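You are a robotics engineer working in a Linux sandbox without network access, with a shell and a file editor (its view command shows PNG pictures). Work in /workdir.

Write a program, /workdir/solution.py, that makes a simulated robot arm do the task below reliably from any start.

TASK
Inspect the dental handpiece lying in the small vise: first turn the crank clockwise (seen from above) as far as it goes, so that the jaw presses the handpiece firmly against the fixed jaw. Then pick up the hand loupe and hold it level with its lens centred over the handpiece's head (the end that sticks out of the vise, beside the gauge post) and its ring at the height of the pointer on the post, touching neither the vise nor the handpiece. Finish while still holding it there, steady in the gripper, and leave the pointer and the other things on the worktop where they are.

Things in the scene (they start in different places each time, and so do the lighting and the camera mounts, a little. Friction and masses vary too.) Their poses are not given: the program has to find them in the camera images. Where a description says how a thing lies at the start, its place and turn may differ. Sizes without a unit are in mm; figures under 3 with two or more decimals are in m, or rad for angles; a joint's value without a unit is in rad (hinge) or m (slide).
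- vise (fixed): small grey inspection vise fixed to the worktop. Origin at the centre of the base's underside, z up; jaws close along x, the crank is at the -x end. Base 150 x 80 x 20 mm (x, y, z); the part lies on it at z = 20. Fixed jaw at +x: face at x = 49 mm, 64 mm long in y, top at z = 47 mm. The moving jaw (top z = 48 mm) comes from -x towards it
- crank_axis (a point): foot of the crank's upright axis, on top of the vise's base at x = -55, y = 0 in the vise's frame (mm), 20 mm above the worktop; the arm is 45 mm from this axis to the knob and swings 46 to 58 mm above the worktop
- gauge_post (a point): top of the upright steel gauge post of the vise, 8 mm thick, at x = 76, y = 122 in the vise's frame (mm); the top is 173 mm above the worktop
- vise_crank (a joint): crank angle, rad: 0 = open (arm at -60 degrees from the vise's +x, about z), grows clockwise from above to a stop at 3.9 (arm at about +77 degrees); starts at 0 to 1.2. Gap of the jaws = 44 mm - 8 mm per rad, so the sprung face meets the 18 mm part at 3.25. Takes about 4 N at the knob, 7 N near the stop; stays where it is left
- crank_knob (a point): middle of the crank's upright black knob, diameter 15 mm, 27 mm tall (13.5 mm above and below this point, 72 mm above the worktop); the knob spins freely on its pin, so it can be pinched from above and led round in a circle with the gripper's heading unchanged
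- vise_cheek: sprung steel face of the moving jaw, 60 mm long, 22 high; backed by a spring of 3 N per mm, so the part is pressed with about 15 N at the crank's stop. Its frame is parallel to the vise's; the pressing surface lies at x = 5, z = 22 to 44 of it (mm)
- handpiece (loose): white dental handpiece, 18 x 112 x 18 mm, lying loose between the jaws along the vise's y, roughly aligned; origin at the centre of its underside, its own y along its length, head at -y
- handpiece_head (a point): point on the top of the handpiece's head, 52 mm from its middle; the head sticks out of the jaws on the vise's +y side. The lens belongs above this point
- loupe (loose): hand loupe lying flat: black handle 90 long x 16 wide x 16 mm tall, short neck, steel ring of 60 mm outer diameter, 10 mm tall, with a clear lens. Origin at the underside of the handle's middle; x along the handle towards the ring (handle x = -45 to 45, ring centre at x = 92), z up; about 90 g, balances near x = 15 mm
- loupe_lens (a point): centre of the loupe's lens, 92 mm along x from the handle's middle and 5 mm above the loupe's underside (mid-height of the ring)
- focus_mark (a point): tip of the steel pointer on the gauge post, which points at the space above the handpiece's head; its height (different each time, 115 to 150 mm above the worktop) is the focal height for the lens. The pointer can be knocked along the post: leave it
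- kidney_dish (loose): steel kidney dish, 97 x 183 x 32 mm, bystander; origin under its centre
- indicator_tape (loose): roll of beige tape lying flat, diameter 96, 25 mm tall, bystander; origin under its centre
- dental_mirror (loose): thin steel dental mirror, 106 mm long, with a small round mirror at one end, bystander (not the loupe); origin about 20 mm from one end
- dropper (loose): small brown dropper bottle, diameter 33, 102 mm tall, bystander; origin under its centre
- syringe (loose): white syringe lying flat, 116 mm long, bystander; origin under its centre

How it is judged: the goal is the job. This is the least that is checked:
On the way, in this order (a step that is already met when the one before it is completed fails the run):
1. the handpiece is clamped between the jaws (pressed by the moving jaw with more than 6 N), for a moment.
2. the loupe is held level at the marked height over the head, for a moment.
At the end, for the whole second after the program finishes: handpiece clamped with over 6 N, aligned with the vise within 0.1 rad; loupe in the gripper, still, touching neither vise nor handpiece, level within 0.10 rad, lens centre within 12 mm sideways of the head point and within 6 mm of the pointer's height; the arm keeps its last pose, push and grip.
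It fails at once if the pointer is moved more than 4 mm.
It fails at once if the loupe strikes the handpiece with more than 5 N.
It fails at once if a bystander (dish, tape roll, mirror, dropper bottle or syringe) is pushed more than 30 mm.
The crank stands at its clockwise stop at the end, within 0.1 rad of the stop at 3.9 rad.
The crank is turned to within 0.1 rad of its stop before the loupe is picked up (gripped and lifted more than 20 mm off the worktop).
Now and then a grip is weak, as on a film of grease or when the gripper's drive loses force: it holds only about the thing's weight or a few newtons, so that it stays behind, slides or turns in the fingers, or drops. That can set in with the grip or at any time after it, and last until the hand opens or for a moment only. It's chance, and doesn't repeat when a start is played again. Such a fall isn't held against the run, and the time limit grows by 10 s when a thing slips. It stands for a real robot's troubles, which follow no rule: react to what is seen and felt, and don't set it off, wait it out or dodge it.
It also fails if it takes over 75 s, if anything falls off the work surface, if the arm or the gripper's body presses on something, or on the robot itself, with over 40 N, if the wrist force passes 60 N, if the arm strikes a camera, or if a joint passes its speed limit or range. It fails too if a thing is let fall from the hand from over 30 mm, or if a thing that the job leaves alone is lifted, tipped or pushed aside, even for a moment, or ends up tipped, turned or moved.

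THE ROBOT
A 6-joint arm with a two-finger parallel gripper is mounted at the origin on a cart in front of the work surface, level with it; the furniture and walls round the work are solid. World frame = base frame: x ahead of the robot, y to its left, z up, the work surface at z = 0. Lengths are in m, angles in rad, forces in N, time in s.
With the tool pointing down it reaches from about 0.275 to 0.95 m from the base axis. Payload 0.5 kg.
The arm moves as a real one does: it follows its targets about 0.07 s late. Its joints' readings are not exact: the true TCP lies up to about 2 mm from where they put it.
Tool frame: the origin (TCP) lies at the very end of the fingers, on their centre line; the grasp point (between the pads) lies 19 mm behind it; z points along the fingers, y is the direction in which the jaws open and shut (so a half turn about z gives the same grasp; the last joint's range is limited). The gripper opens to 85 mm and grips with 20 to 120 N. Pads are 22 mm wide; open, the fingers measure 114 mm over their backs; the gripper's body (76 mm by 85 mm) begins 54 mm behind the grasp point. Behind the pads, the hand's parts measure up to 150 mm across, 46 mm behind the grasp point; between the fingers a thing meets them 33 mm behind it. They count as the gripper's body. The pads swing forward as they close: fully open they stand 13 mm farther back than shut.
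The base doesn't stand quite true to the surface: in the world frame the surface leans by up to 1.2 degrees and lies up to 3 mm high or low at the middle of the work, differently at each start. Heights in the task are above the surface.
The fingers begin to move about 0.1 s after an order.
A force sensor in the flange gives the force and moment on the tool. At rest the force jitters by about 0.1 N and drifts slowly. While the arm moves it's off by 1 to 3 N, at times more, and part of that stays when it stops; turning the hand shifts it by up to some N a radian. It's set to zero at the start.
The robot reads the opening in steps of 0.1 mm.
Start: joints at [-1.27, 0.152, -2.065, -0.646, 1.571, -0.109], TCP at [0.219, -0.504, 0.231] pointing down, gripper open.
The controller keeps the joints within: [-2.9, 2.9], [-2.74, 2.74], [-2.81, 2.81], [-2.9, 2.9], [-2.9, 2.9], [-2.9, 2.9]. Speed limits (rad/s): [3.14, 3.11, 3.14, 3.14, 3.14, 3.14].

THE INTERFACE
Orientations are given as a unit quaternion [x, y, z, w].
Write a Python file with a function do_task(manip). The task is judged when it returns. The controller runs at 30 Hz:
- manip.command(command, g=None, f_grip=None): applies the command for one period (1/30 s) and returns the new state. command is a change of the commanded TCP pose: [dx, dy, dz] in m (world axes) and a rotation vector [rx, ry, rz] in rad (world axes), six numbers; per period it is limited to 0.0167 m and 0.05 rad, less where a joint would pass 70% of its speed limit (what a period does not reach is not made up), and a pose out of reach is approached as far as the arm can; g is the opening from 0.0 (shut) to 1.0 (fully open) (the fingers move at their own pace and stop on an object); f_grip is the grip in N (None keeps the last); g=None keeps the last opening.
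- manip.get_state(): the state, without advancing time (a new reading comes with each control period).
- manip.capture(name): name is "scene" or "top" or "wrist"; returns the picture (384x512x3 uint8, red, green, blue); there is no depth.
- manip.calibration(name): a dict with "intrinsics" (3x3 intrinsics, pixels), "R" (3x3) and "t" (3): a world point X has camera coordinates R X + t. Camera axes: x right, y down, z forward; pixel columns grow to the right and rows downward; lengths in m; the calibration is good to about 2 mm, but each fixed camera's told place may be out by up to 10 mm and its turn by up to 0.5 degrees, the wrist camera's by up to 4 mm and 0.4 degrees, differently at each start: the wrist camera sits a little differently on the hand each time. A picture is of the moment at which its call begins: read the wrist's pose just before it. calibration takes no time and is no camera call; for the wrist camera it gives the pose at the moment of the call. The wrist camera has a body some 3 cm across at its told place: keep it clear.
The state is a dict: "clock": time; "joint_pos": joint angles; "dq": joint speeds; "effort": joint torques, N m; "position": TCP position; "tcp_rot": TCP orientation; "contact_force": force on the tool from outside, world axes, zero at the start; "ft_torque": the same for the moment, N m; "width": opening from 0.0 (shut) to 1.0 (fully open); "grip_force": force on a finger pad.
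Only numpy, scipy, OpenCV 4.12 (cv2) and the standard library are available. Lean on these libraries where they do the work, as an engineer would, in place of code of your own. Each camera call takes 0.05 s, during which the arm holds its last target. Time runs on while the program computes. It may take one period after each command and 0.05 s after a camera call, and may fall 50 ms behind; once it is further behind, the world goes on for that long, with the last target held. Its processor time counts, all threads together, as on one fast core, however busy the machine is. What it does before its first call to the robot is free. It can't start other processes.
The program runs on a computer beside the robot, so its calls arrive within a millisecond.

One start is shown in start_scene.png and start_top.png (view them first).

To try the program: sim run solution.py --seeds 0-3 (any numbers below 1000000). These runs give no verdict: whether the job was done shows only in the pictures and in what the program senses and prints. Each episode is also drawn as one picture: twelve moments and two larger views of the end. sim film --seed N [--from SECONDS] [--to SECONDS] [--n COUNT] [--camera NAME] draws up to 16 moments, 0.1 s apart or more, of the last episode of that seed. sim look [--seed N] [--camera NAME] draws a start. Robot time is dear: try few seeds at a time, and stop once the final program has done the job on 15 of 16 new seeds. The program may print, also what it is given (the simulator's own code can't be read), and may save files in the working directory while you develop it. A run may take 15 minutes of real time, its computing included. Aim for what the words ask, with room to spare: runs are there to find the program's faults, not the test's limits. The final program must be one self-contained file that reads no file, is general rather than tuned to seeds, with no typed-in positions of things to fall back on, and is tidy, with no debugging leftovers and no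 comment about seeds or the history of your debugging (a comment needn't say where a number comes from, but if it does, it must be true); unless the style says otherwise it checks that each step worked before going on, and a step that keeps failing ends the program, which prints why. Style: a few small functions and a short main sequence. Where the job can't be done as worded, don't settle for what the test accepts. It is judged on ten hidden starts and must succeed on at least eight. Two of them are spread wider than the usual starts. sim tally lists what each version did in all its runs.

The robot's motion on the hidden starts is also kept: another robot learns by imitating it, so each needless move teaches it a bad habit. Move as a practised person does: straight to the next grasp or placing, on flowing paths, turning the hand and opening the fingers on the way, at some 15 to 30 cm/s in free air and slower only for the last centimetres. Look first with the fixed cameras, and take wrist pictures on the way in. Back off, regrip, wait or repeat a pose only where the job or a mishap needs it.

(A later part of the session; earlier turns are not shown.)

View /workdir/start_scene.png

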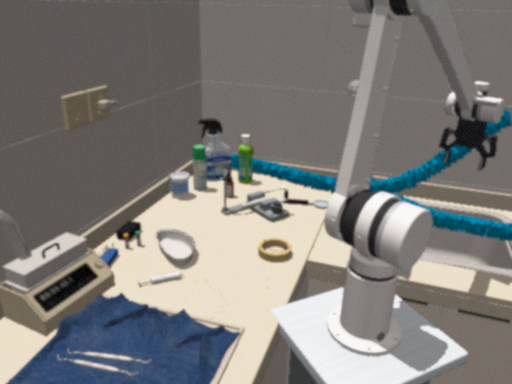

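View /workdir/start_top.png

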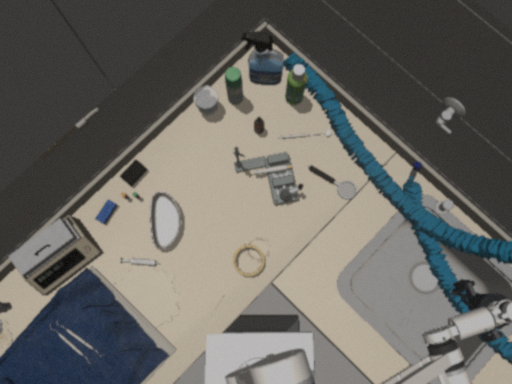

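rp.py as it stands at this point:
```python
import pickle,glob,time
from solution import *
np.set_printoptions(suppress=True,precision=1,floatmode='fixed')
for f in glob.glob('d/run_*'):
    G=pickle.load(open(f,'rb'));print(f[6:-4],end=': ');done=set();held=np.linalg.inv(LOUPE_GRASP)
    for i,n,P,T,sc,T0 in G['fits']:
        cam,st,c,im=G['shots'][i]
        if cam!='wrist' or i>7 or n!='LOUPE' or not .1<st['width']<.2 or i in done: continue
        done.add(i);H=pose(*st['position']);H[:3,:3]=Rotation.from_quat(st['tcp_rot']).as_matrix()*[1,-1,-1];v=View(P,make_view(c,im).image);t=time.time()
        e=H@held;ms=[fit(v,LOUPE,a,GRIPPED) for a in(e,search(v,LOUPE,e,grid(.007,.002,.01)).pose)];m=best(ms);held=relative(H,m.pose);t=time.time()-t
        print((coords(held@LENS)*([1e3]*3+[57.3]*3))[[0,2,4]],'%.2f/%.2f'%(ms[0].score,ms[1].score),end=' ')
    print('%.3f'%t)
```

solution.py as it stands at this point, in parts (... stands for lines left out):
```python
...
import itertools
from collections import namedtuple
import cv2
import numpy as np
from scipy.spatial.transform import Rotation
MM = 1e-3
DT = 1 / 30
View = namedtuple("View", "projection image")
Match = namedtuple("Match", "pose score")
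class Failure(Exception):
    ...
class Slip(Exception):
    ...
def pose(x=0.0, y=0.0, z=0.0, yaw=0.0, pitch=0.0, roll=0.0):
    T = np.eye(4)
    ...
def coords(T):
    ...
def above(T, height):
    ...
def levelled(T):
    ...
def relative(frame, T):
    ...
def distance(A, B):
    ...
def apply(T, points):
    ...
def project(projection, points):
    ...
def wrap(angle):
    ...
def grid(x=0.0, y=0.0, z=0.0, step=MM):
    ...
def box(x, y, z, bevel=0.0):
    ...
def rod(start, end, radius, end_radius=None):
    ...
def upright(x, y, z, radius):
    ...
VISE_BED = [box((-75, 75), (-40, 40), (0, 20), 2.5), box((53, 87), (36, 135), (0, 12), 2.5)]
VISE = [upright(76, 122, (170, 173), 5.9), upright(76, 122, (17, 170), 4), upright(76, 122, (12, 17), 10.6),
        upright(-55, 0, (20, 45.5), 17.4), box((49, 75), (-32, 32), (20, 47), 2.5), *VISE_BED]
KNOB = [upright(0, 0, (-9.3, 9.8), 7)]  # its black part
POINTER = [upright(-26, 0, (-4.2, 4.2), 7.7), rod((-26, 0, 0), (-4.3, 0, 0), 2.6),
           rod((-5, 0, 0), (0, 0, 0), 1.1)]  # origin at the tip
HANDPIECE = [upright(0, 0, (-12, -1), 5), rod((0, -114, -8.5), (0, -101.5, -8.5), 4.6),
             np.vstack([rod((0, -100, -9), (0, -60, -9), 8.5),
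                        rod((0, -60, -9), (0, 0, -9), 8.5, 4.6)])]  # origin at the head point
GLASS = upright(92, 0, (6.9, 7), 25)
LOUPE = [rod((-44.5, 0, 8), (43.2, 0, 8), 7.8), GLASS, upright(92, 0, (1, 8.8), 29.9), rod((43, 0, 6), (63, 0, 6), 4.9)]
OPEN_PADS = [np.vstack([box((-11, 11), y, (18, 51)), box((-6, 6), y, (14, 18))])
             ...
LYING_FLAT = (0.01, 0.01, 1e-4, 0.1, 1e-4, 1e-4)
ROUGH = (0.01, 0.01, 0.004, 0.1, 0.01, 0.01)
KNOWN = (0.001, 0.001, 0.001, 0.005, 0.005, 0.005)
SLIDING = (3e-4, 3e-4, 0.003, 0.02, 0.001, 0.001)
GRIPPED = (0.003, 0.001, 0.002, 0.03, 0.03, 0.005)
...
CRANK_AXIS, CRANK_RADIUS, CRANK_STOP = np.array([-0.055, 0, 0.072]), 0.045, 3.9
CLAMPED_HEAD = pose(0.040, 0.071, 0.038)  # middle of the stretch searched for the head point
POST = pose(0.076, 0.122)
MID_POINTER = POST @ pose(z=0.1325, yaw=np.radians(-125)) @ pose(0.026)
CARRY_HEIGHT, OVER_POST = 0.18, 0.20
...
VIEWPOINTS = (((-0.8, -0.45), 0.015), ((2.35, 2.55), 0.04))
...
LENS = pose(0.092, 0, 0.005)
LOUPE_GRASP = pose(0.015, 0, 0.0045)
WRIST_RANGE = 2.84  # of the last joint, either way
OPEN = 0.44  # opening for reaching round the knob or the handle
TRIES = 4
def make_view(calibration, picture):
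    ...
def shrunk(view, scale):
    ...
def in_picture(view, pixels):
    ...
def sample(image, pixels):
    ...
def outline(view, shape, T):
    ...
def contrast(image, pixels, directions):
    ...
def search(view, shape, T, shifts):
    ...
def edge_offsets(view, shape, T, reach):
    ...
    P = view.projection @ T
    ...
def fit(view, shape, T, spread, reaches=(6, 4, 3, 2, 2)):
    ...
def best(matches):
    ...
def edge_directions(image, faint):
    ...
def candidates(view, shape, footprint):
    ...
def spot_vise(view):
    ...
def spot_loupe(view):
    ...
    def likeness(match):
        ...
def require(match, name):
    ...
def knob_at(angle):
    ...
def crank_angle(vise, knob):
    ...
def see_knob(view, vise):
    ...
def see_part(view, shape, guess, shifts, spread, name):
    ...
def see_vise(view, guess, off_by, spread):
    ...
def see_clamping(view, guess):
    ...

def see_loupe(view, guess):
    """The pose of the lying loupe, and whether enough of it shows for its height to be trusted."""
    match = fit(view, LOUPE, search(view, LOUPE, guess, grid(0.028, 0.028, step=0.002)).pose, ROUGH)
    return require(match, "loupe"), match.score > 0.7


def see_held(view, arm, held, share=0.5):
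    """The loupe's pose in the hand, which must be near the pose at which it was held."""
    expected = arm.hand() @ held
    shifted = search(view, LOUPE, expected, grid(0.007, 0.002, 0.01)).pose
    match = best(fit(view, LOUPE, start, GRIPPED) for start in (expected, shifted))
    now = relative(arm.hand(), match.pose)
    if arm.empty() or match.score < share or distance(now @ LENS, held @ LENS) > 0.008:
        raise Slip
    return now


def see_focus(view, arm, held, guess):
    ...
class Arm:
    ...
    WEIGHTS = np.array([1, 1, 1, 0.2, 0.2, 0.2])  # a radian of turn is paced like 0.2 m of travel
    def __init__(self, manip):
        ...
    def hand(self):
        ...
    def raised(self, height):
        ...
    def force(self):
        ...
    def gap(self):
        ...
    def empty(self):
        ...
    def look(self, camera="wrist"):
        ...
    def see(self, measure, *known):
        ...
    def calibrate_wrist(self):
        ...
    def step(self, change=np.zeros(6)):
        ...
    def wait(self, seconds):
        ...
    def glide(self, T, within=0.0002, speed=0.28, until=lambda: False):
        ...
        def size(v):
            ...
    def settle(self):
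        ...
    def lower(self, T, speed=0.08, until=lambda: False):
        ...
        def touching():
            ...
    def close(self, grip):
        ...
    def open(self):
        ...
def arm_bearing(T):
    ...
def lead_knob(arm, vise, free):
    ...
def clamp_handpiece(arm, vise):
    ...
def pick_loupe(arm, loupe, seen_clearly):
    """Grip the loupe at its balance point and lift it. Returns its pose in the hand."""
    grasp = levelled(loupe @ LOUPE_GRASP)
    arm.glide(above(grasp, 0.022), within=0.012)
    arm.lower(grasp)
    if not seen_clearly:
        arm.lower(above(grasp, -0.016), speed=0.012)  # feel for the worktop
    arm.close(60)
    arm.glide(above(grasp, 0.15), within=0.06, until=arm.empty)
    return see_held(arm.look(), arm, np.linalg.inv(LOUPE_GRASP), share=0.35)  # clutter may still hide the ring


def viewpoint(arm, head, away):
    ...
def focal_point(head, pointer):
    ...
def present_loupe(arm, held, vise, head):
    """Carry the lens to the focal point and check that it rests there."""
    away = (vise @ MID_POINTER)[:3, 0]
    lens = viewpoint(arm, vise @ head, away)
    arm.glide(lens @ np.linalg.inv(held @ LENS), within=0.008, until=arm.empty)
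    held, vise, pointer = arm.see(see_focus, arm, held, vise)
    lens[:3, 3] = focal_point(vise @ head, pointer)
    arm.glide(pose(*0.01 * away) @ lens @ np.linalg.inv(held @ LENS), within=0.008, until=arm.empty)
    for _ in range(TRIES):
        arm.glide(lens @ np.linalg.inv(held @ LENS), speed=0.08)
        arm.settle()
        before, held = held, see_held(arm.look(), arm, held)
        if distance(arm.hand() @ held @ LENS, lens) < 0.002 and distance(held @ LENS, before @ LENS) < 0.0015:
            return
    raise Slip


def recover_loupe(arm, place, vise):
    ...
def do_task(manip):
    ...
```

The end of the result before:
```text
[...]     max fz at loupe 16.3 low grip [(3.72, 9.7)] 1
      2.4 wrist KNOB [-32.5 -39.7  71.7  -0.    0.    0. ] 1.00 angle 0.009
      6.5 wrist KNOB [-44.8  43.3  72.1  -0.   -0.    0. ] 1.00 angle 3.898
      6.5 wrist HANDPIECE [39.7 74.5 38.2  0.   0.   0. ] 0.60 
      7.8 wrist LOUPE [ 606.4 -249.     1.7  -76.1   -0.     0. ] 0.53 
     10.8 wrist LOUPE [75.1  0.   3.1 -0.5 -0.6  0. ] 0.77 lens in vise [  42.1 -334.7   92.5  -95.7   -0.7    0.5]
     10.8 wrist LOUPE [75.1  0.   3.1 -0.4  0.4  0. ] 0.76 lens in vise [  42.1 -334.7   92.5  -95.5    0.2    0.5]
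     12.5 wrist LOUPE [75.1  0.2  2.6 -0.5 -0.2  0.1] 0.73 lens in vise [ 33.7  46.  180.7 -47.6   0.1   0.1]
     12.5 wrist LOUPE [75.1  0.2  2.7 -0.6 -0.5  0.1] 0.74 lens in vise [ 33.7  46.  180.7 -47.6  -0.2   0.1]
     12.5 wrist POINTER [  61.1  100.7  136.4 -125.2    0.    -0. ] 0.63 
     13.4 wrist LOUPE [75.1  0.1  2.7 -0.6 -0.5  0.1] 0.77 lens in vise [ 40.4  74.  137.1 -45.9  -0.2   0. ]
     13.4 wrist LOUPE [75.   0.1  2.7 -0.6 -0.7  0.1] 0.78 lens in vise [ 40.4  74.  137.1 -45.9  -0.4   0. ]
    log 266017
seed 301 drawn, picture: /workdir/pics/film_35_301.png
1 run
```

```bash
cd /workdir; sed -i 's/grid(0.007, 0.002, 0.01))/grid(0.008, 0.002, 0.01, step=0.002))/' solution.py; sed -i 's/grid(.007,.002,.01)/grid(.008,.002,.01,.002)/' rp.py; python rp.py | head -4
(cat solution.py devwrap.py; cat <<'E'
_sh=see_held;_n=[0]
def see_held(*a,**k):
    _n[0]+=1
    if _n[0]==3: raise Slip
    return _sh(*a,**k)
E
) > dev.py; sim run dev.py --seeds 7 | grep -v "lens in"; sim run solution.py --seeds 1000-1007
```

```text
357622: [77.8  2.5  0.0] 0.76/0.76 [77.8  2.3  0.1] 0.77/0.77 [77.8  2.4  0.2] 0.78/0.78 0.028
27498: [78.5  2.7  0.8] 0.74/0.75 [78.5  2.1  0.9] 0.77/0.77 [78.5  2.1  0.9] 0.78/0.78 0.026
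-121188: [77.3  2.2  0.5] 0.74/0.74 [77.3  2.1  0.7] 0.76/0.76 0.027
226073: [77.1  1.2  0.0] 0.77/0.77 [77.1  1.6 -0.1] 0.72/0.72 [77.0  1.7 -0.2] 0.75/0.75 0.023
seed 7: ran (22.97 s, 1.05 s of it while the program computed)
  peaks (forces smoothed over 0.04 s; joint_speed as a share of its limit): {'wrist_N': 24.71, 'joint_speed': 0.6}
  printed:
    The loupe slipped.
    Done: the handpiece is clamped and the loupe is held over its head.
    max fz at loupe 10.6 low grip [(4.09, 7.1), (8.76, 41.4), (9.03, 25.8), (9.06, 25.8)] 219
      2.8 wrist KNOB [-74.1 -41.7  71.7  -0.    0.    0. ] 0.96 angle 0.954
      6.6 wrist KNOB [-44.8  43.   72.1  -0.   -0.    0. ] 1.00 angle 3.897
      6.6 wrist HANDPIECE [40.3 74.1 37.9 -0.2  0.   0. ] 0.80 
      7.5 wrist LOUPE [ 494.8 -179.3   -1.    38.5    0.     0. ] 0.83 
     10.5 wrist POINTER [  61.1  100.7  132.3 -125.1    0.     0. ] 0.81 
     17.3 wrist LOUPE [ 494.9 -178.6   -0.    38.5    0.    -0. ] 0.93 
     17.3 wrist LOUPE [ 495.  -178.8   -0.    38.7    0.    -0. ] 0.93 
     17.7 wrist LOUPE [ 494.9 -179.7   -0.5   38.7    0.    -0. ] 0.91 
     20.7 wrist POINTER [  61.1  100.7  132.1 -125.1    0.    -0. ] 0.82 
    log -54466
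seed 7 drawn, picture: /workdir/pics/film_36_7.png
1 run
seed 1000: ran (15.03 s, 0.7 s of it while the program computed)
  peaks (forces smoothed over 0.04 s; joint_speed as a share of its limit): {'wrist_N': 27.21, 'joint_speed': 0.42}
  printed:
    Done: the handpiece is clamped and the loupe is held over its head.
seed 1001: ran (14.5 s, 0.7 s of it while the program computed)
  peaks (forces smoothed over 0.04 s; joint_speed as a share of its limit): {'wrist_N': 22.88, 'joint_speed': 0.5}
  printed:
    Done: the handpiece is clamped and the loupe is held over its head.
seed 1002: ran (13.92 s, 0.66 s of it while the program computed)
  peaks (forces smoothed over 0.04 s; joint_speed as a share of its limit): {'wrist_N': 25.4, 'joint_speed': 0.38}
  printed:
    Done: the handpiece is clamped and the loupe is held over its head.
seed 1003: ran (14.39 s, 0.66 s of it while the program computed)
  peaks (forces smoothed over 0.04 s; joint_speed as a share of its limit): {'wrist_N': 23.26, 'joint_speed': 0.38}
  printed:
    Done: the handpiece is clamped and the loupe is held over its head.
seed 1004: ran (13.42 s, 0.72 s of it while the program computed)
  peaks (forces smoothed over 0.04 s; joint_speed as a share of its limit): {'wrist_N': 21.63, 'joint_speed': 0.46}
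  printed:
    Done: the handpiece is clamped and the loupe is held over its head.
seed 1005: ran (30.58 s, 1.93 s of it while the program computed)
  peaks (forces smoothed over 0.04 s; joint_speed as a share of its limit): {'wrist_N': 24.17, 'joint_speed': 0.27}
  printed:
    The loupe slipped.
    The loupe slipped.
    Done: the handpiece is clamped and the loupe is held over its head.
seed 1006: ran (13.37 s, 0.79 s of it while the program computed)
  peaks (forces smoothed over 0.04 s; joint_speed as a share of its limit): {'wrist_N': 23.96, 'joint_speed': 0.33}
  printed:
    Done: the handpiece is clamped and the loupe is held over its head.
seed 1007: ran (13.52 s, 0.69 s of it while the program computed)
  peaks (forces smoothed over 0.04 s; joint_speed as a share of its limit): {'wrist_N': 25.42, 'joint_speed': 0.51}
  printed:
    Done: the handpiece is clamped and the loupe is held over its head.
seed 1000 drawn, picture: /workdir/pics/film_44_1000.png
seed 1001 drawn, picture: /workdir/pics/film_44_1001.png
seed 1002 drawn, picture: /workdir/pics/film_44_1002.png
seed 1003 drawn, picture: /workdir/pics/film_44_1003.png
seed 1004 drawn, picture: /workdir/pics/film_44_1004.png
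seed 1005 drawn, picture: /workdir/pics/film_44_1005.png
seed 1006 drawn, picture: /workdir/pics/film_44_1006.png
seed 1007 drawn, picture: /workdir/pics/film_44_1007.png
8 run
```

```bash
cd /workdir; cat > ends.py <<'E'
import sys,cv2,numpy as np
I=[]
for f in sys.argv[1:]:
    im=cv2.resize(cv2.imread(f)[675:],None,fx=.8,fy=.8,interpolation=cv2.INTER_AREA);cv2.putText(im,f[-8:-4],(5,350),0,.7,(0,255,255),2);I.append(im)
cv2.imwrite('d/m.png',np.vstack([np.hstack(I[i:i+2]) for i in range(0,len(I),2)]))
E
python ends.py pics/film_44_*; p=$(sim film --seed 1005 --from 9.5 --to 25 --n 16 --camera wrist | cut -d' ' -f2); cp $p d/z.png
```

View /workdir/d/m.png

View /workdir/d/z.png

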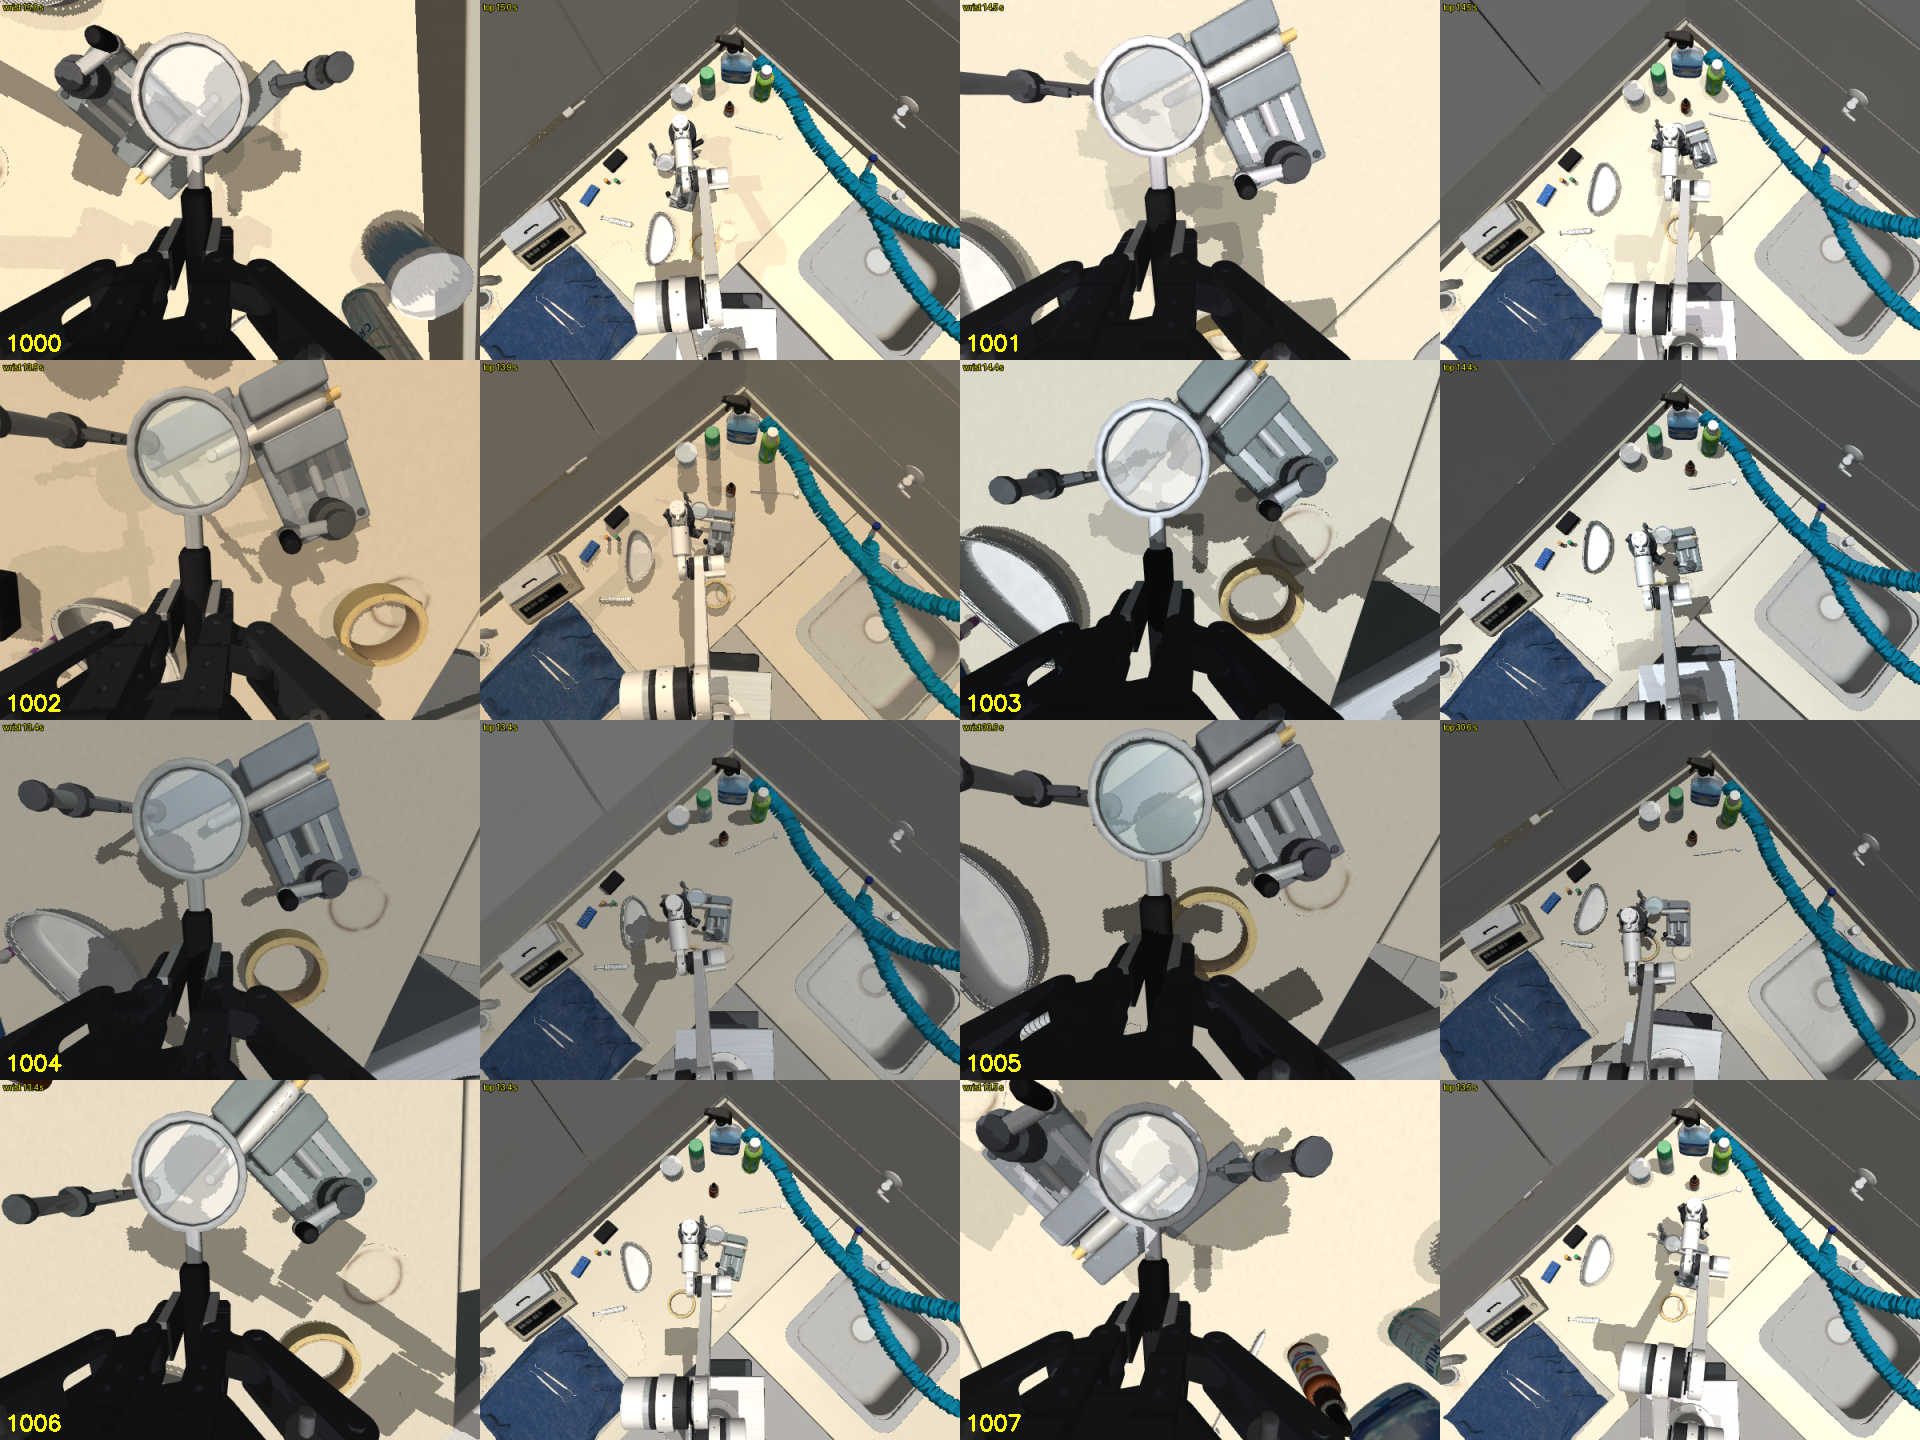

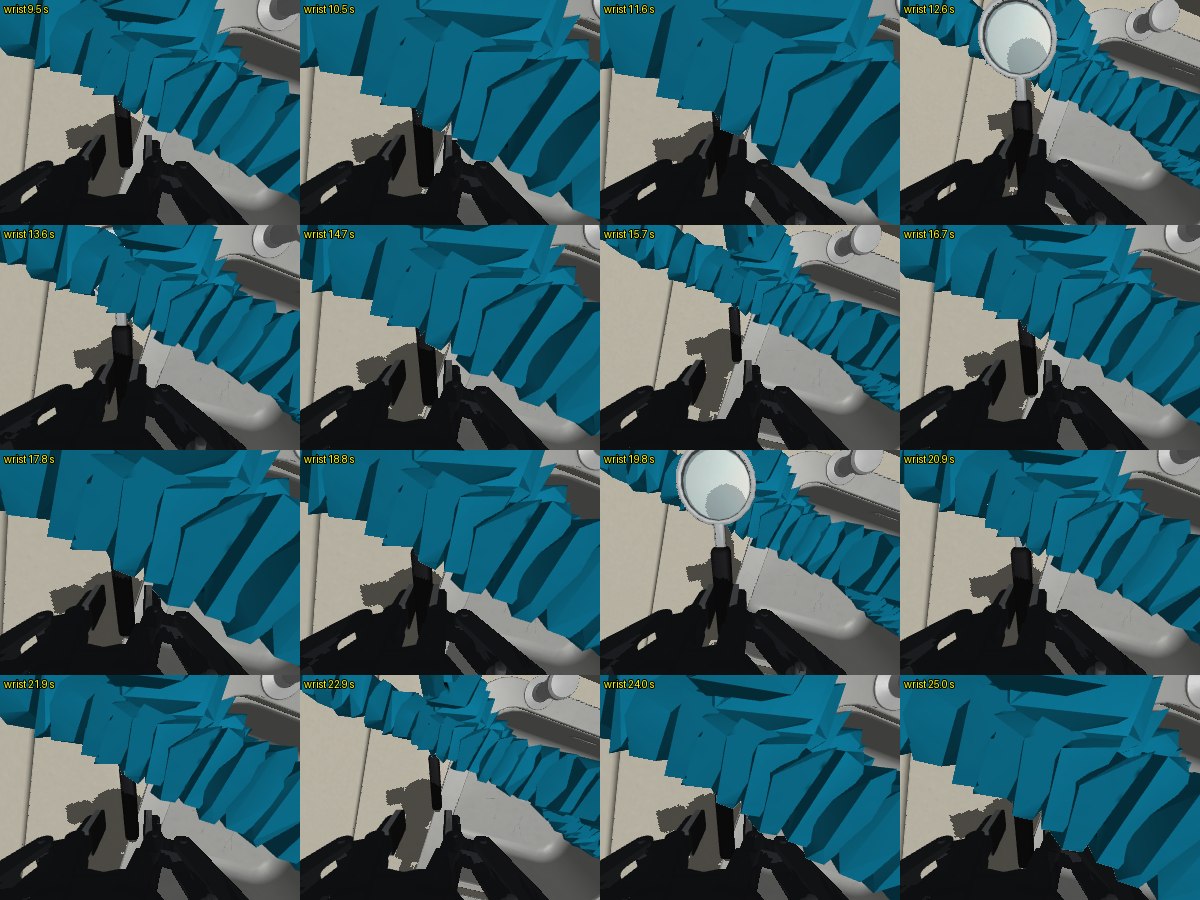

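```bash
cd /workdir; python - <<'E'
s=open('solution.py').read()
def rep(a,b):
    global s
    assert a in s,a
    s=s.replace(a,b)
rep('''def see_held(view, arm, held, share=0.5):
    """The loupe's pose in the hand, which must be near the pose at which it was held."""''','''def see_held(view, arm, held, along=0.008, share=0.5):
    """The loupe's pose in the hand, which must be near the pose held; along is the leeway along its handle."""''')
rep("grid(0.008, 0.002, 0.01, step","grid(along, 0.002, 0.01, step")
rep('''    if arm.empty() or match.score < share or distance(now @ LENS, held @ LENS) > 0.008:''','''    moved = abs(((now - held) @ LENS)[:3, 3])
    if arm.empty() or match.score < share or (moved > (along, 0.008, 0.008)).any():''')
rep('''    return see_held(arm.look(), arm, np.linalg.inv(LOUPE_GRASP), share=0.35)  # clutter may still hide the ring''','''    # Clutter over the ring leaves the place of the grip along the handle uncertain, and may still hide some of it.
    return see_held(arm.look(), arm, np.linalg.inv(LOUPE_GRASP), along=0.024, share=0.35)''')
rep("arm.glide(lens @ np.linalg.inv(held @ LENS), within=0.008, until=arm.empty)\n    held, vise","arm.glide(lens @ relative(LENS, LOUPE_GRASP), within=0.008, until=arm.empty)\n    held, vise")
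open('solution.py','w').write(s)
E
awk 'length>120' solution.py; cat solution.py devwrap.py > dev.py; sim run dev.py --seeds 1005; sim run solution.py --seeds 2000-2007 | grep -v printed:
```

```text
seed 1005: ran (16.12 s, 0.54 s of it while the program computed)
  peaks (forces smoothed over 0.04 s; joint_speed as a share of its limit): {'wrist_N': 24.94, 'joint_speed': 0.27}
  printed:
    Done: the handpiece is clamped and the loupe is held over its head.
    max fz at loupe 19.2 low grip [(3.79, 9.9)] 1
      2.5 wrist KNOB [-70.6 -42.4  71.9  -0.   -0.   -0. ] 0.63 angle 0.876
      6.4 wrist KNOB [-45.7  43.3  72.   -0.    0.    0. ] 0.97 angle 3.877
      6.4 wrist HANDPIECE [40.1 75.4 37.8 -0.2  0.   0. ] 0.90 
      8.2 wrist LOUPE [ 469.3 -373.5   -0.5  -25.1   -0.    -0. ] 0.30 
      8.7 wrist LOUPE [ 465.1 -370.2    1.1  -27.3    0.    -0. ] 0.38 
     11.7 wrist LOUPE [77.4 -0.3  2.7 -0.6 -0.4 -0. ] 0.21 lens in vise [  16.1 -438.    92.2  -33.8   -0.5   -0.5]
     11.7 wrist LOUPE [90.   0.5  3.6  0.1  0.8  0. ] 0.68 lens in vise [  27.1 -444.3   93.1  -33.1    0.7   -0.5]
     13.8 wrist LOUPE [90.1  0.8  2.6  0.3  1.3  0. ] 0.76 lens in vise [ 41.7  44.2 182.8 -32.8   1.1   0.1]
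     13.8 wrist LOUPE [90.1  0.8  2.6  0.3  1.3  0. ] 0.76 lens in vise [ 41.7  44.2 182.8 -32.8   1.1   0.1]
     13.8 wrist POINTER [  61.1  100.7  127.7 -125.1    0.    -0. ] 0.59 
     14.8 wrist LOUPE [90.1  0.7  2.8  0.3  1.4  0. ] 0.75 lens in vise [ 40.1  74.6 128.4 -33.1  -0.1   0. ]
     14.8 wrist LOUPE [90.1  0.7  2.8  0.3  1.4  0. ] 0.75 lens in vise [ 40.1  74.6 128.4 -33.1  -0.1   0. ]
    log -459290
seed 1005 drawn, picture: /workdir/pics/film_45_1005.png
1 run
seed 2000: ran (14.4 s, 0.77 s of it while the program computed)
  peaks (forces smoothed over 0.04 s; joint_speed as a share of its limit): {'wrist_N': 25.19, 'joint_speed': 0.36}
    Done: the handpiece is clamped and the loupe is held over its head.
seed 2001: ran (13.5 s, 0.73 s of it while the program computed)
  peaks (forces smoothed over 0.04 s; joint_speed as a share of its limit): {'wrist_N': 23.48, 'joint_speed': 0.28}
    Done: the handpiece is clamped and the loupe is held over its head.
seed 2002: ran (14.17 s, 0.72 s of it while the program computed)
  peaks (forces smoothed over 0.04 s; joint_speed as a share of its limit): {'wrist_N': 27.51, 'joint_speed': 0.58}
    Done: the handpiece is clamped and the loupe is held over its head.
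seed 2003: ran (17.0 s, 1.1 s of it while the program computed)
  peaks (forces smoothed over 0.04 s; joint_speed as a share of its limit): {'wrist_N': 21.03, 'joint_speed': 0.26}
    The loupe slipped.
    Done: the handpiece is clamped and the loupe is held over its head.
seed 2004: ran (12.6 s, 0.63 s of it while the program computed)
  peaks (forces smoothed over 0.04 s; joint_speed as a share of its limit): {'wrist_N': 23.92, 'joint_speed': 0.54}
    Done: the handpiece is clamped and the loupe is held over its head.
seed 2005: ran (13.76 s, 0.59 s of it while the program computed)
  peaks (forces smoothed over 0.04 s; joint_speed as a share of its limit): {'wrist_N': 22.39, 'joint_speed': 0.34}
    Done: the handpiece is clamped and the loupe is held over its head.
seed 2006: ran (14.66 s, 0.72 s of it while the program computed)
  peaks (forces smoothed over 0.04 s; joint_speed as a share of its limit): {'wrist_N': 28.22, 'joint_speed': 0.33}
    Done: the handpiece is clamped and the loupe is held over its head.
seed 2007: ran (14.8 s, 0.67 s of it while the program computed)
  peaks (forces smoothed over 0.04 s; joint_speed as a share of its limit): {'wrist_N': 22.16, 'joint_speed': 0.21}
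    Done: the handpiece is clamped and the loupe is held over its head.
seed 2000 drawn, picture: /workdir/pics/film_53_2000.png
seed 2001 drawn, picture: /workdir/pics/film_53_2001.png
seed 2002 drawn, picture: /workdir/pics/film_53_2002.png
seed 2003 drawn, picture: /workdir/pics/film_53_2003.png
seed 2004 drawn, picture: /workdir/pics/film_53_2004.png
seed 2005 drawn, picture: /workdir/pics/film_53_2005.png
seed 2006 drawn, picture: /workdir/pics/film_53_2006.png
seed 2007 drawn, picture: /workdir/pics/film_53_2007.png
8 run
```

```bash
cd /workdir; p=$(sim film --seed 2003 --from 8.3 --to 13.5 --n 16 --camera wrist | cut -d' ' -f2); cp $p d/z.png; sim run solution.py --seeds 2008-2015 | grep -v -e printed: -e drawn; python ends.py pics/film_*_200[0-7].png; cp d/m.png d/m1.png; python ends.py pics/film_*_200[89].png pics/film_*_201?.png
```

View /workdir/d/z.png

View /workdir/d/m1.png

View /workdir/d/m.png

```text
seed 2008: ran (14.95 s, 0.72 s of it while the program computed)
  peaks (forces smoothed over 0.04 s; joint_speed as a share of its limit): {'wrist_N': 19.75, 'joint_speed': 0.36}
    Done: the handpiece is clamped and the loupe is held over its head.
seed 2009: ran (13.57 s, 0.67 s of it while the program computed)
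  peaks (forces smoothed over 0.04 s; joint_speed as a share of its limit): {'wrist_N': 23.21, 'joint_speed': 0.33}
    Done: the handpiece is clamped and the loupe is held over its head.
seed 2010: ran (14.92 s, 0.69 s of it while the program computed)
  peaks (forces smoothed over 0.04 s; joint_speed as a share of its limit): {'wrist_N': 18.85, 'joint_speed': 0.57}
    Done: the handpiece is clamped and the loupe is held over its head.
seed 2011: ran (15.67 s, 0.75 s of it while the program computed)
  peaks (forces smoothed over 0.04 s; joint_speed as a share of its limit): {'wrist_N': 21.31, 'joint_speed': 0.48}
    Done: the handpiece is clamped and the loupe is held over its head.
seed 2012: ran (14.83 s, 0.8 s of it while the program computed)
  peaks (forces smoothed over 0.04 s; joint_speed as a share of its limit): {'wrist_N': 21.77, 'joint_speed': 0.34}
    Done: the handpiece is clamped and the loupe is held over its head.
seed 2013: ran (13.17 s, 0.7 s of it while the program computed)
  peaks (forces smoothed over 0.04 s; joint_speed as a share of its limit): {'wrist_N': 25.92, 'joint_speed': 0.33}
    Done: the handpiece is clamped and the loupe is held over its head.
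seed 2014: ran (13.52 s, 0.62 s of it while the program computed)
  peaks (forces smoothed over 0.04 s; joint_speed as a share of its limit): {'wrist_N': 23.04, 'joint_speed': 0.52}
    Done: the handpiece is clamped and the loupe is held over its head.
seed 2015: ran (13.92 s, 0.79 s of it while the program computed)
  peaks (forces smoothed over 0.04 s; joint_speed as a share of its limit): {'wrist_N': 25.23, 'joint_speed': 0.53}
    Done: the handpiece is clamped and the loupe is held over its head.
8 run
```

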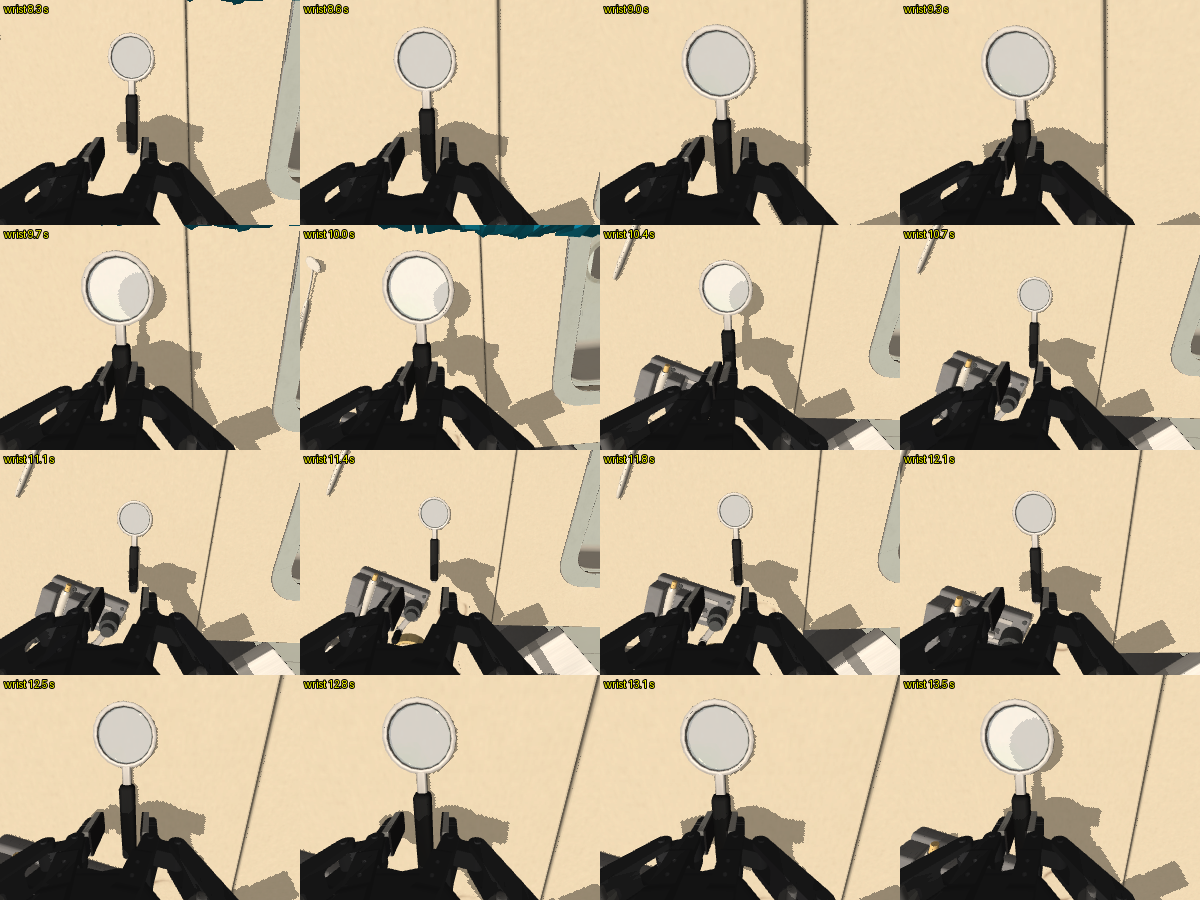

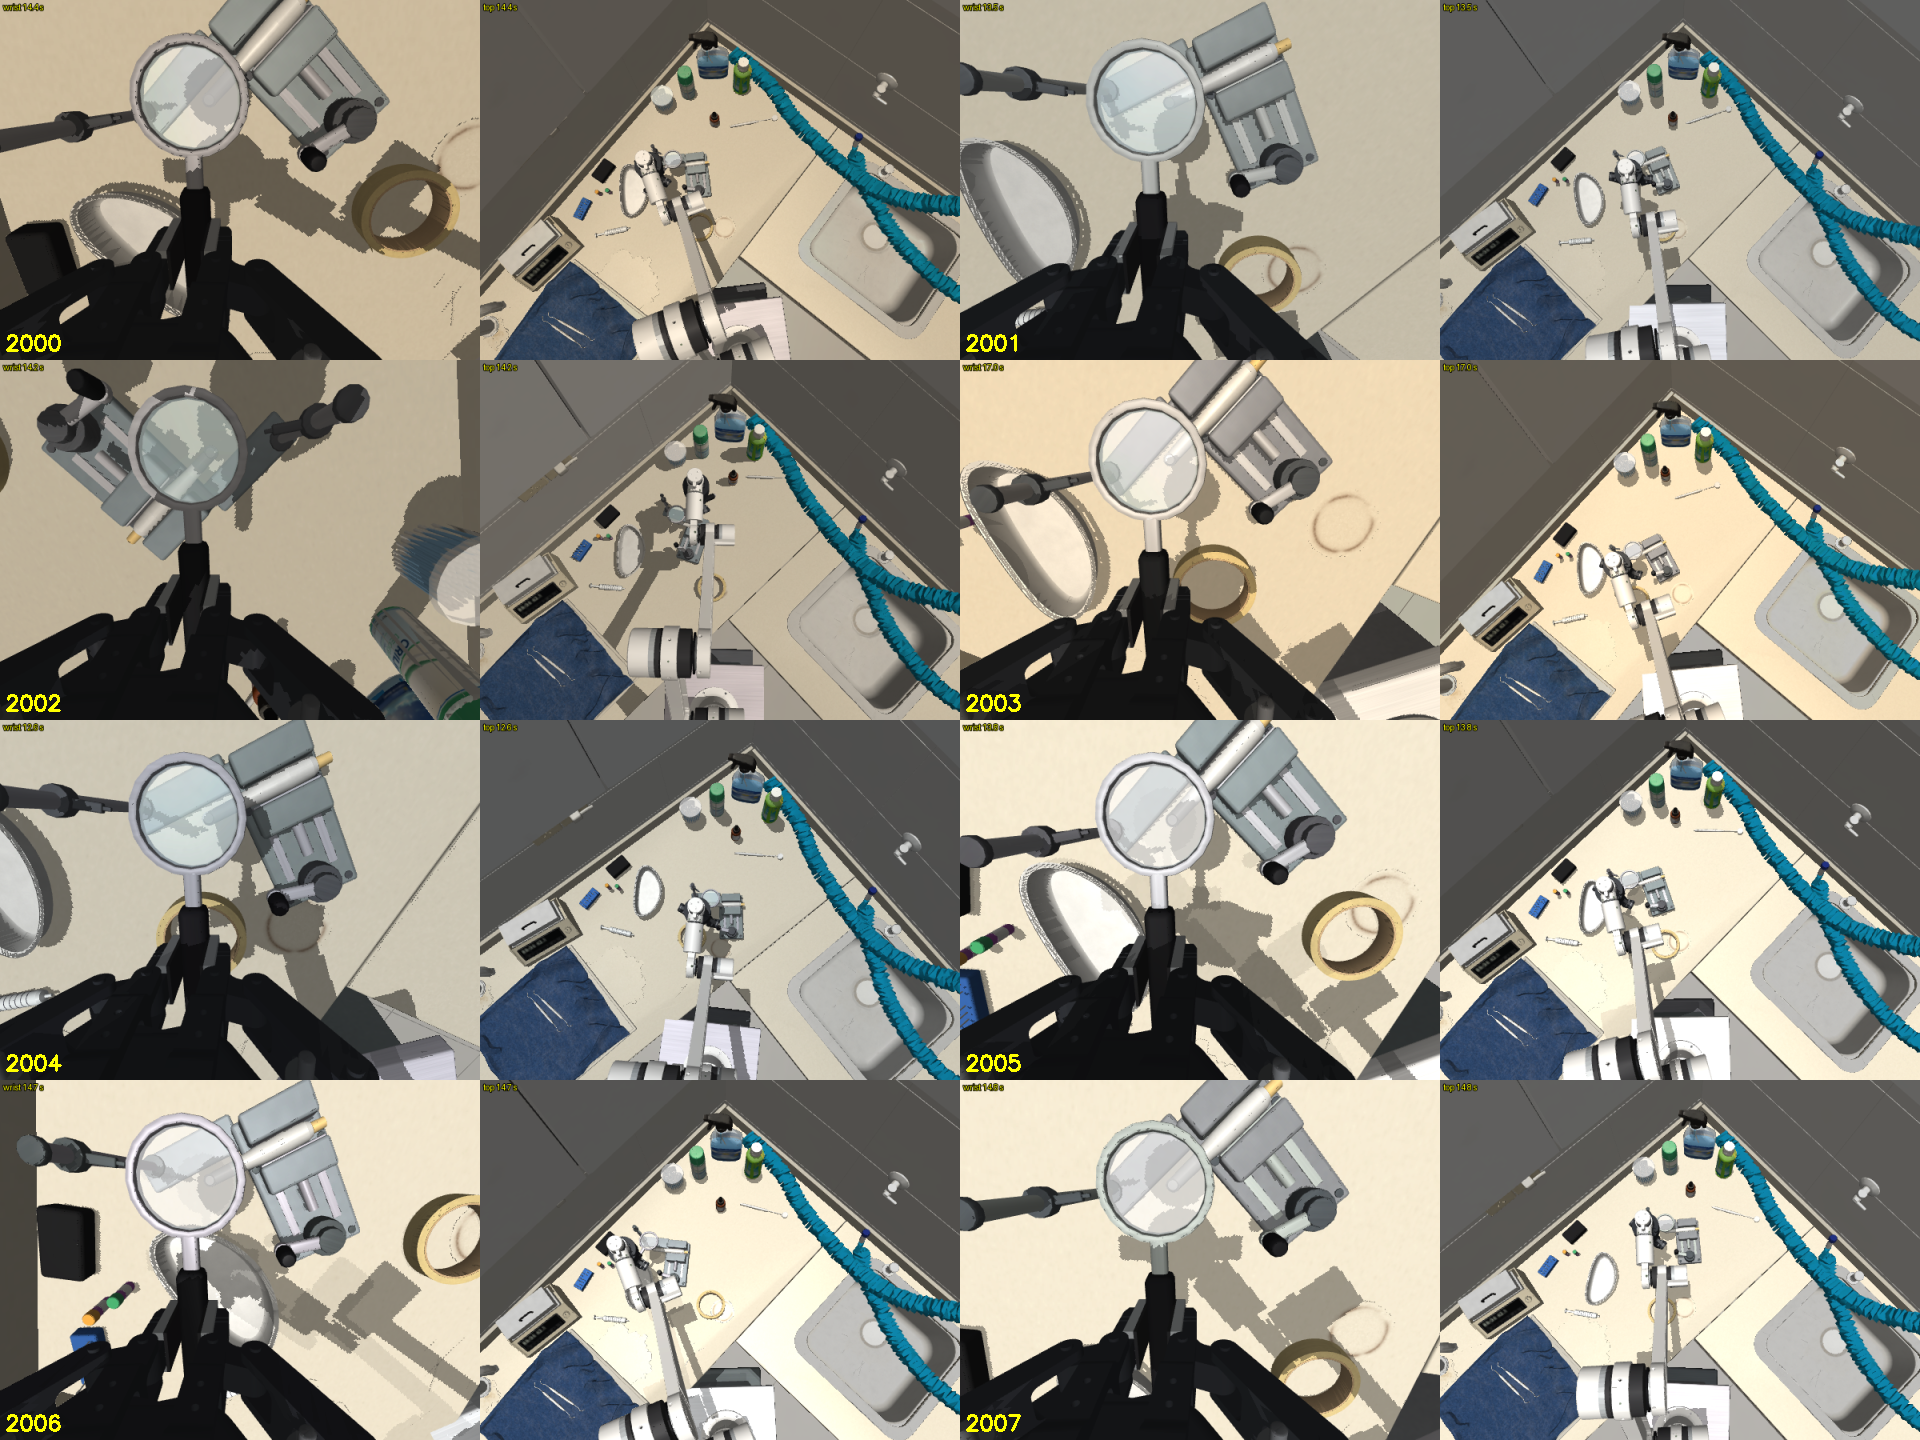

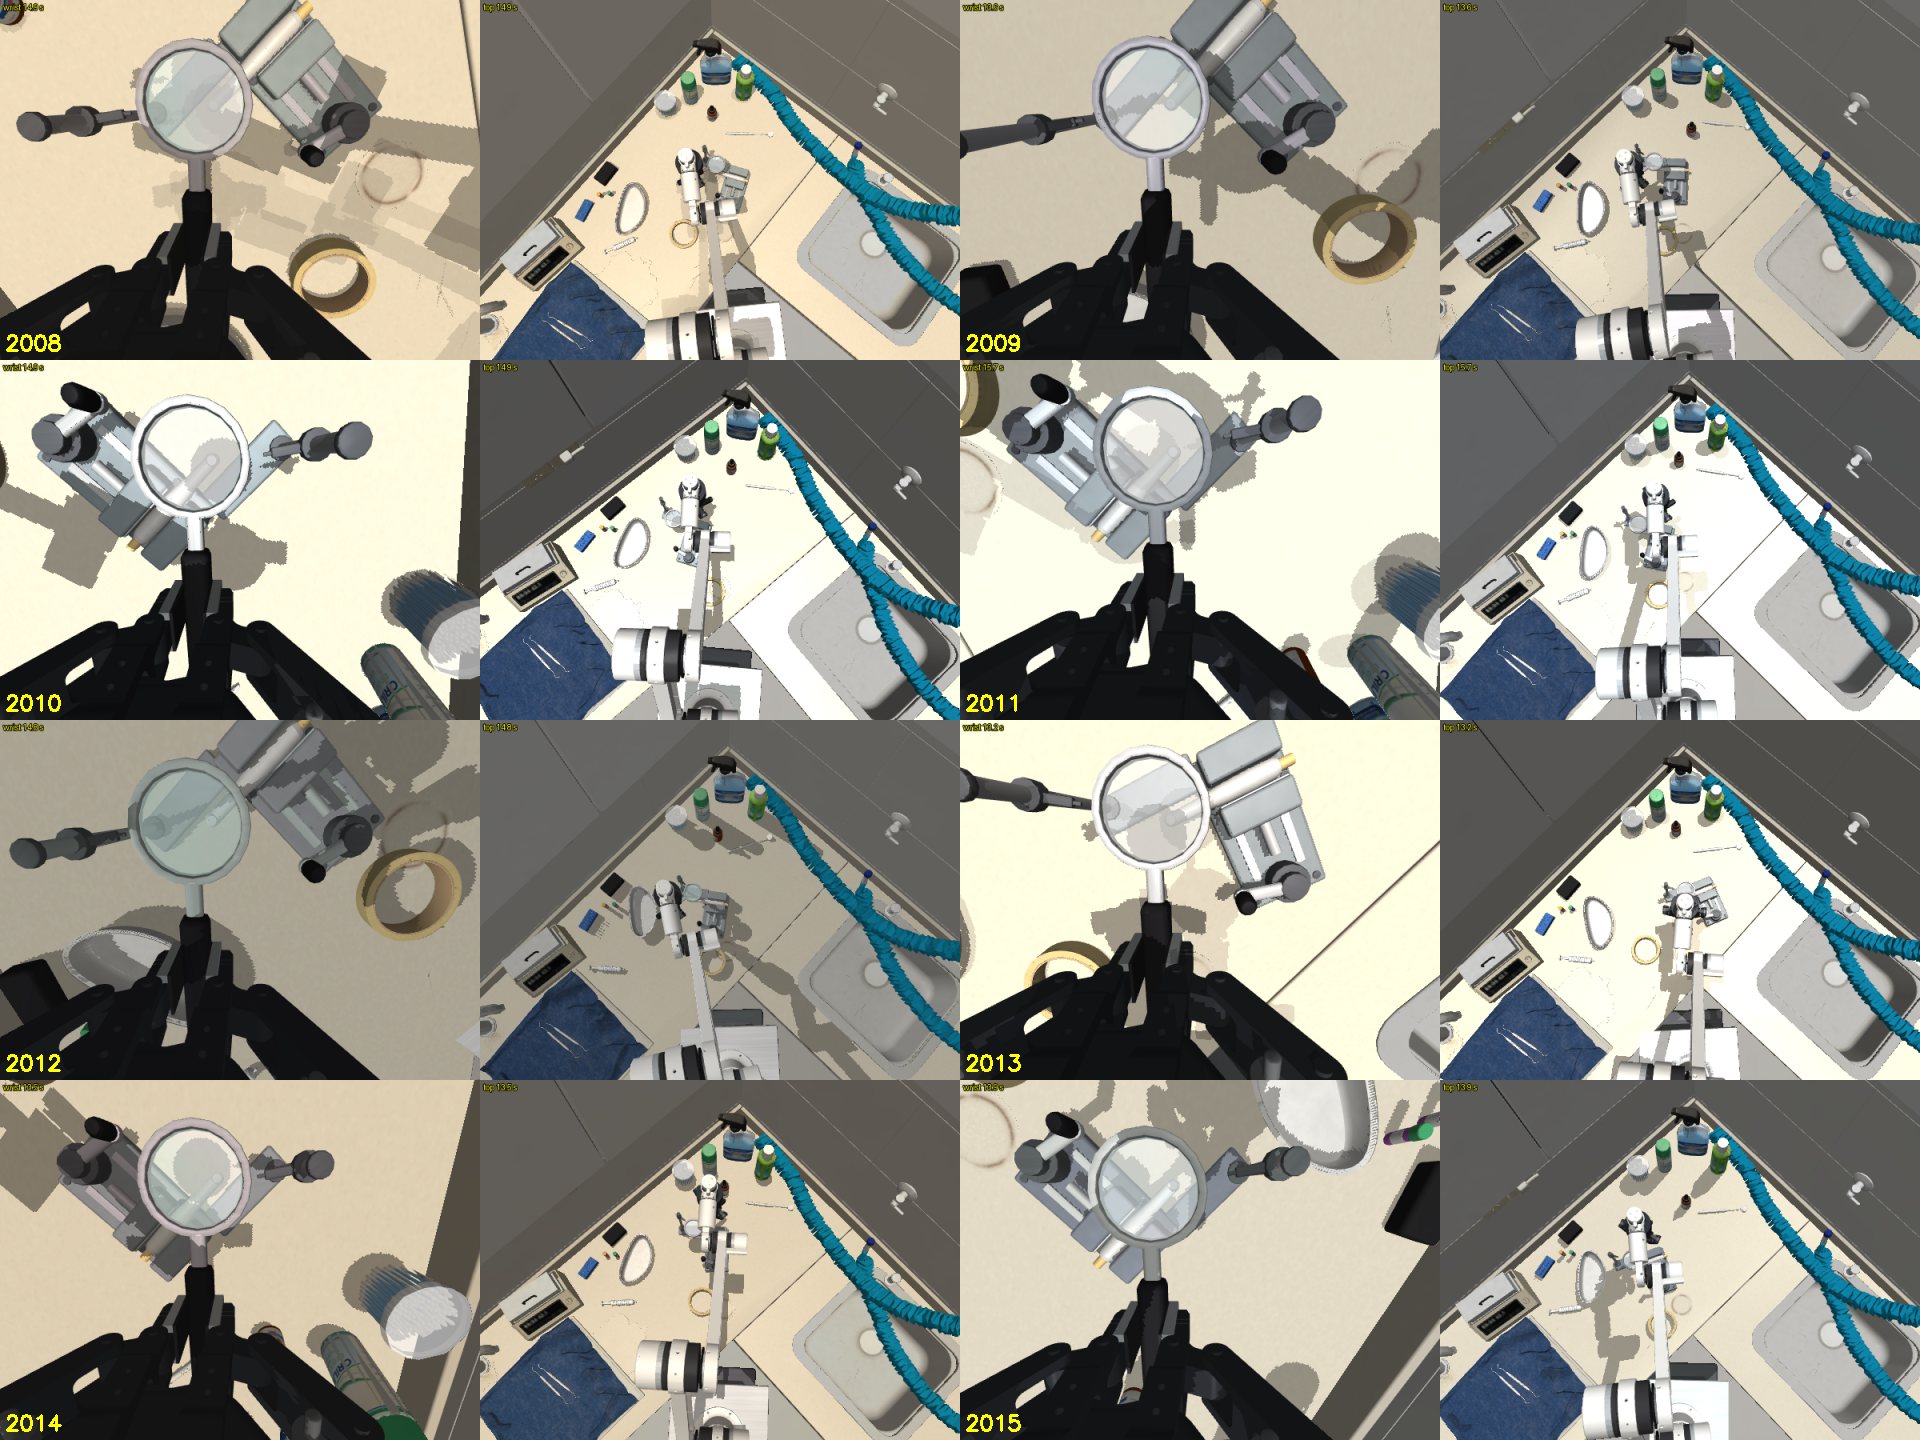

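```bash
cd /workdir; sim tally | cut -c1-220 | tail -40; python -m pyflakes solution.py; grep -n -i -E "seed|pickle|debug|imwrite" solution.py; wc -l solution.py
```

```text
versions 1-6: 18 runs
version 7, dev.py: 5 runs, on seeds 6-7,12,86,237; peak wrist force 26 N, highest fall 0 mm, largest shift of a thing to be left alone 0 mm
version 8, dev.py: 1 runs, on seeds 8; peak wrist force 61 N, highest fall 1 mm, largest shift of a thing to be left alone 0 mm
version 9, dev.py: 1 runs, on seeds 10; peak wrist force 25 N, highest fall 118 mm, largest shift of a thing to be left alone 0 mm
version 10, dev.py: 1 runs, on seeds 8; peak wrist force 34 N, highest fall 1 mm, largest shift of a thing to be left alone 0 mm
version 11, dev.py: 1 runs, on seeds 9; peak wrist force 26 N, highest fall 0 mm, largest shift of a thing to be left alone 0 mm
version 12, dev.py: 1 runs, on seeds 8; peak wrist force 42 N, highest fall 114 mm, largest shift of a thing to be left alone 0 mm
version 13, dev.py: 6 runs, on seeds 5,8,300-303; peak wrist force 25 N, highest fall 0 mm, largest shift of a thing to be left alone 0 mm
version 14, dev.py: 1 runs, on seeds 301; peak wrist force 25 N, highest fall 0 mm, largest shift of a thing to be left alone 0 mm
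version 15, dev.py: 1 runs, on seeds 7; peak wrist force 25 N, highest fall 0 mm, largest shift of a thing to be left alone 0 mm
version 16, solution.py: 8 runs, on seeds 1000-1007; peak wrist force 27 N, highest fall 3 mm, largest shift of a thing to be left alone 0 mm
version 17, dev.py: 1 runs, on seeds 1005; peak wrist force 25 N, highest fall 0 mm, largest shift of a thing to be left alone 0 mm
version 18, solution.py as it stands: 16 runs, on seeds 2000-2015; peak wrist force 28 N, highest fall 98 mm, largest shift of a thing to be left alone 0 mm
587 solution.py
```

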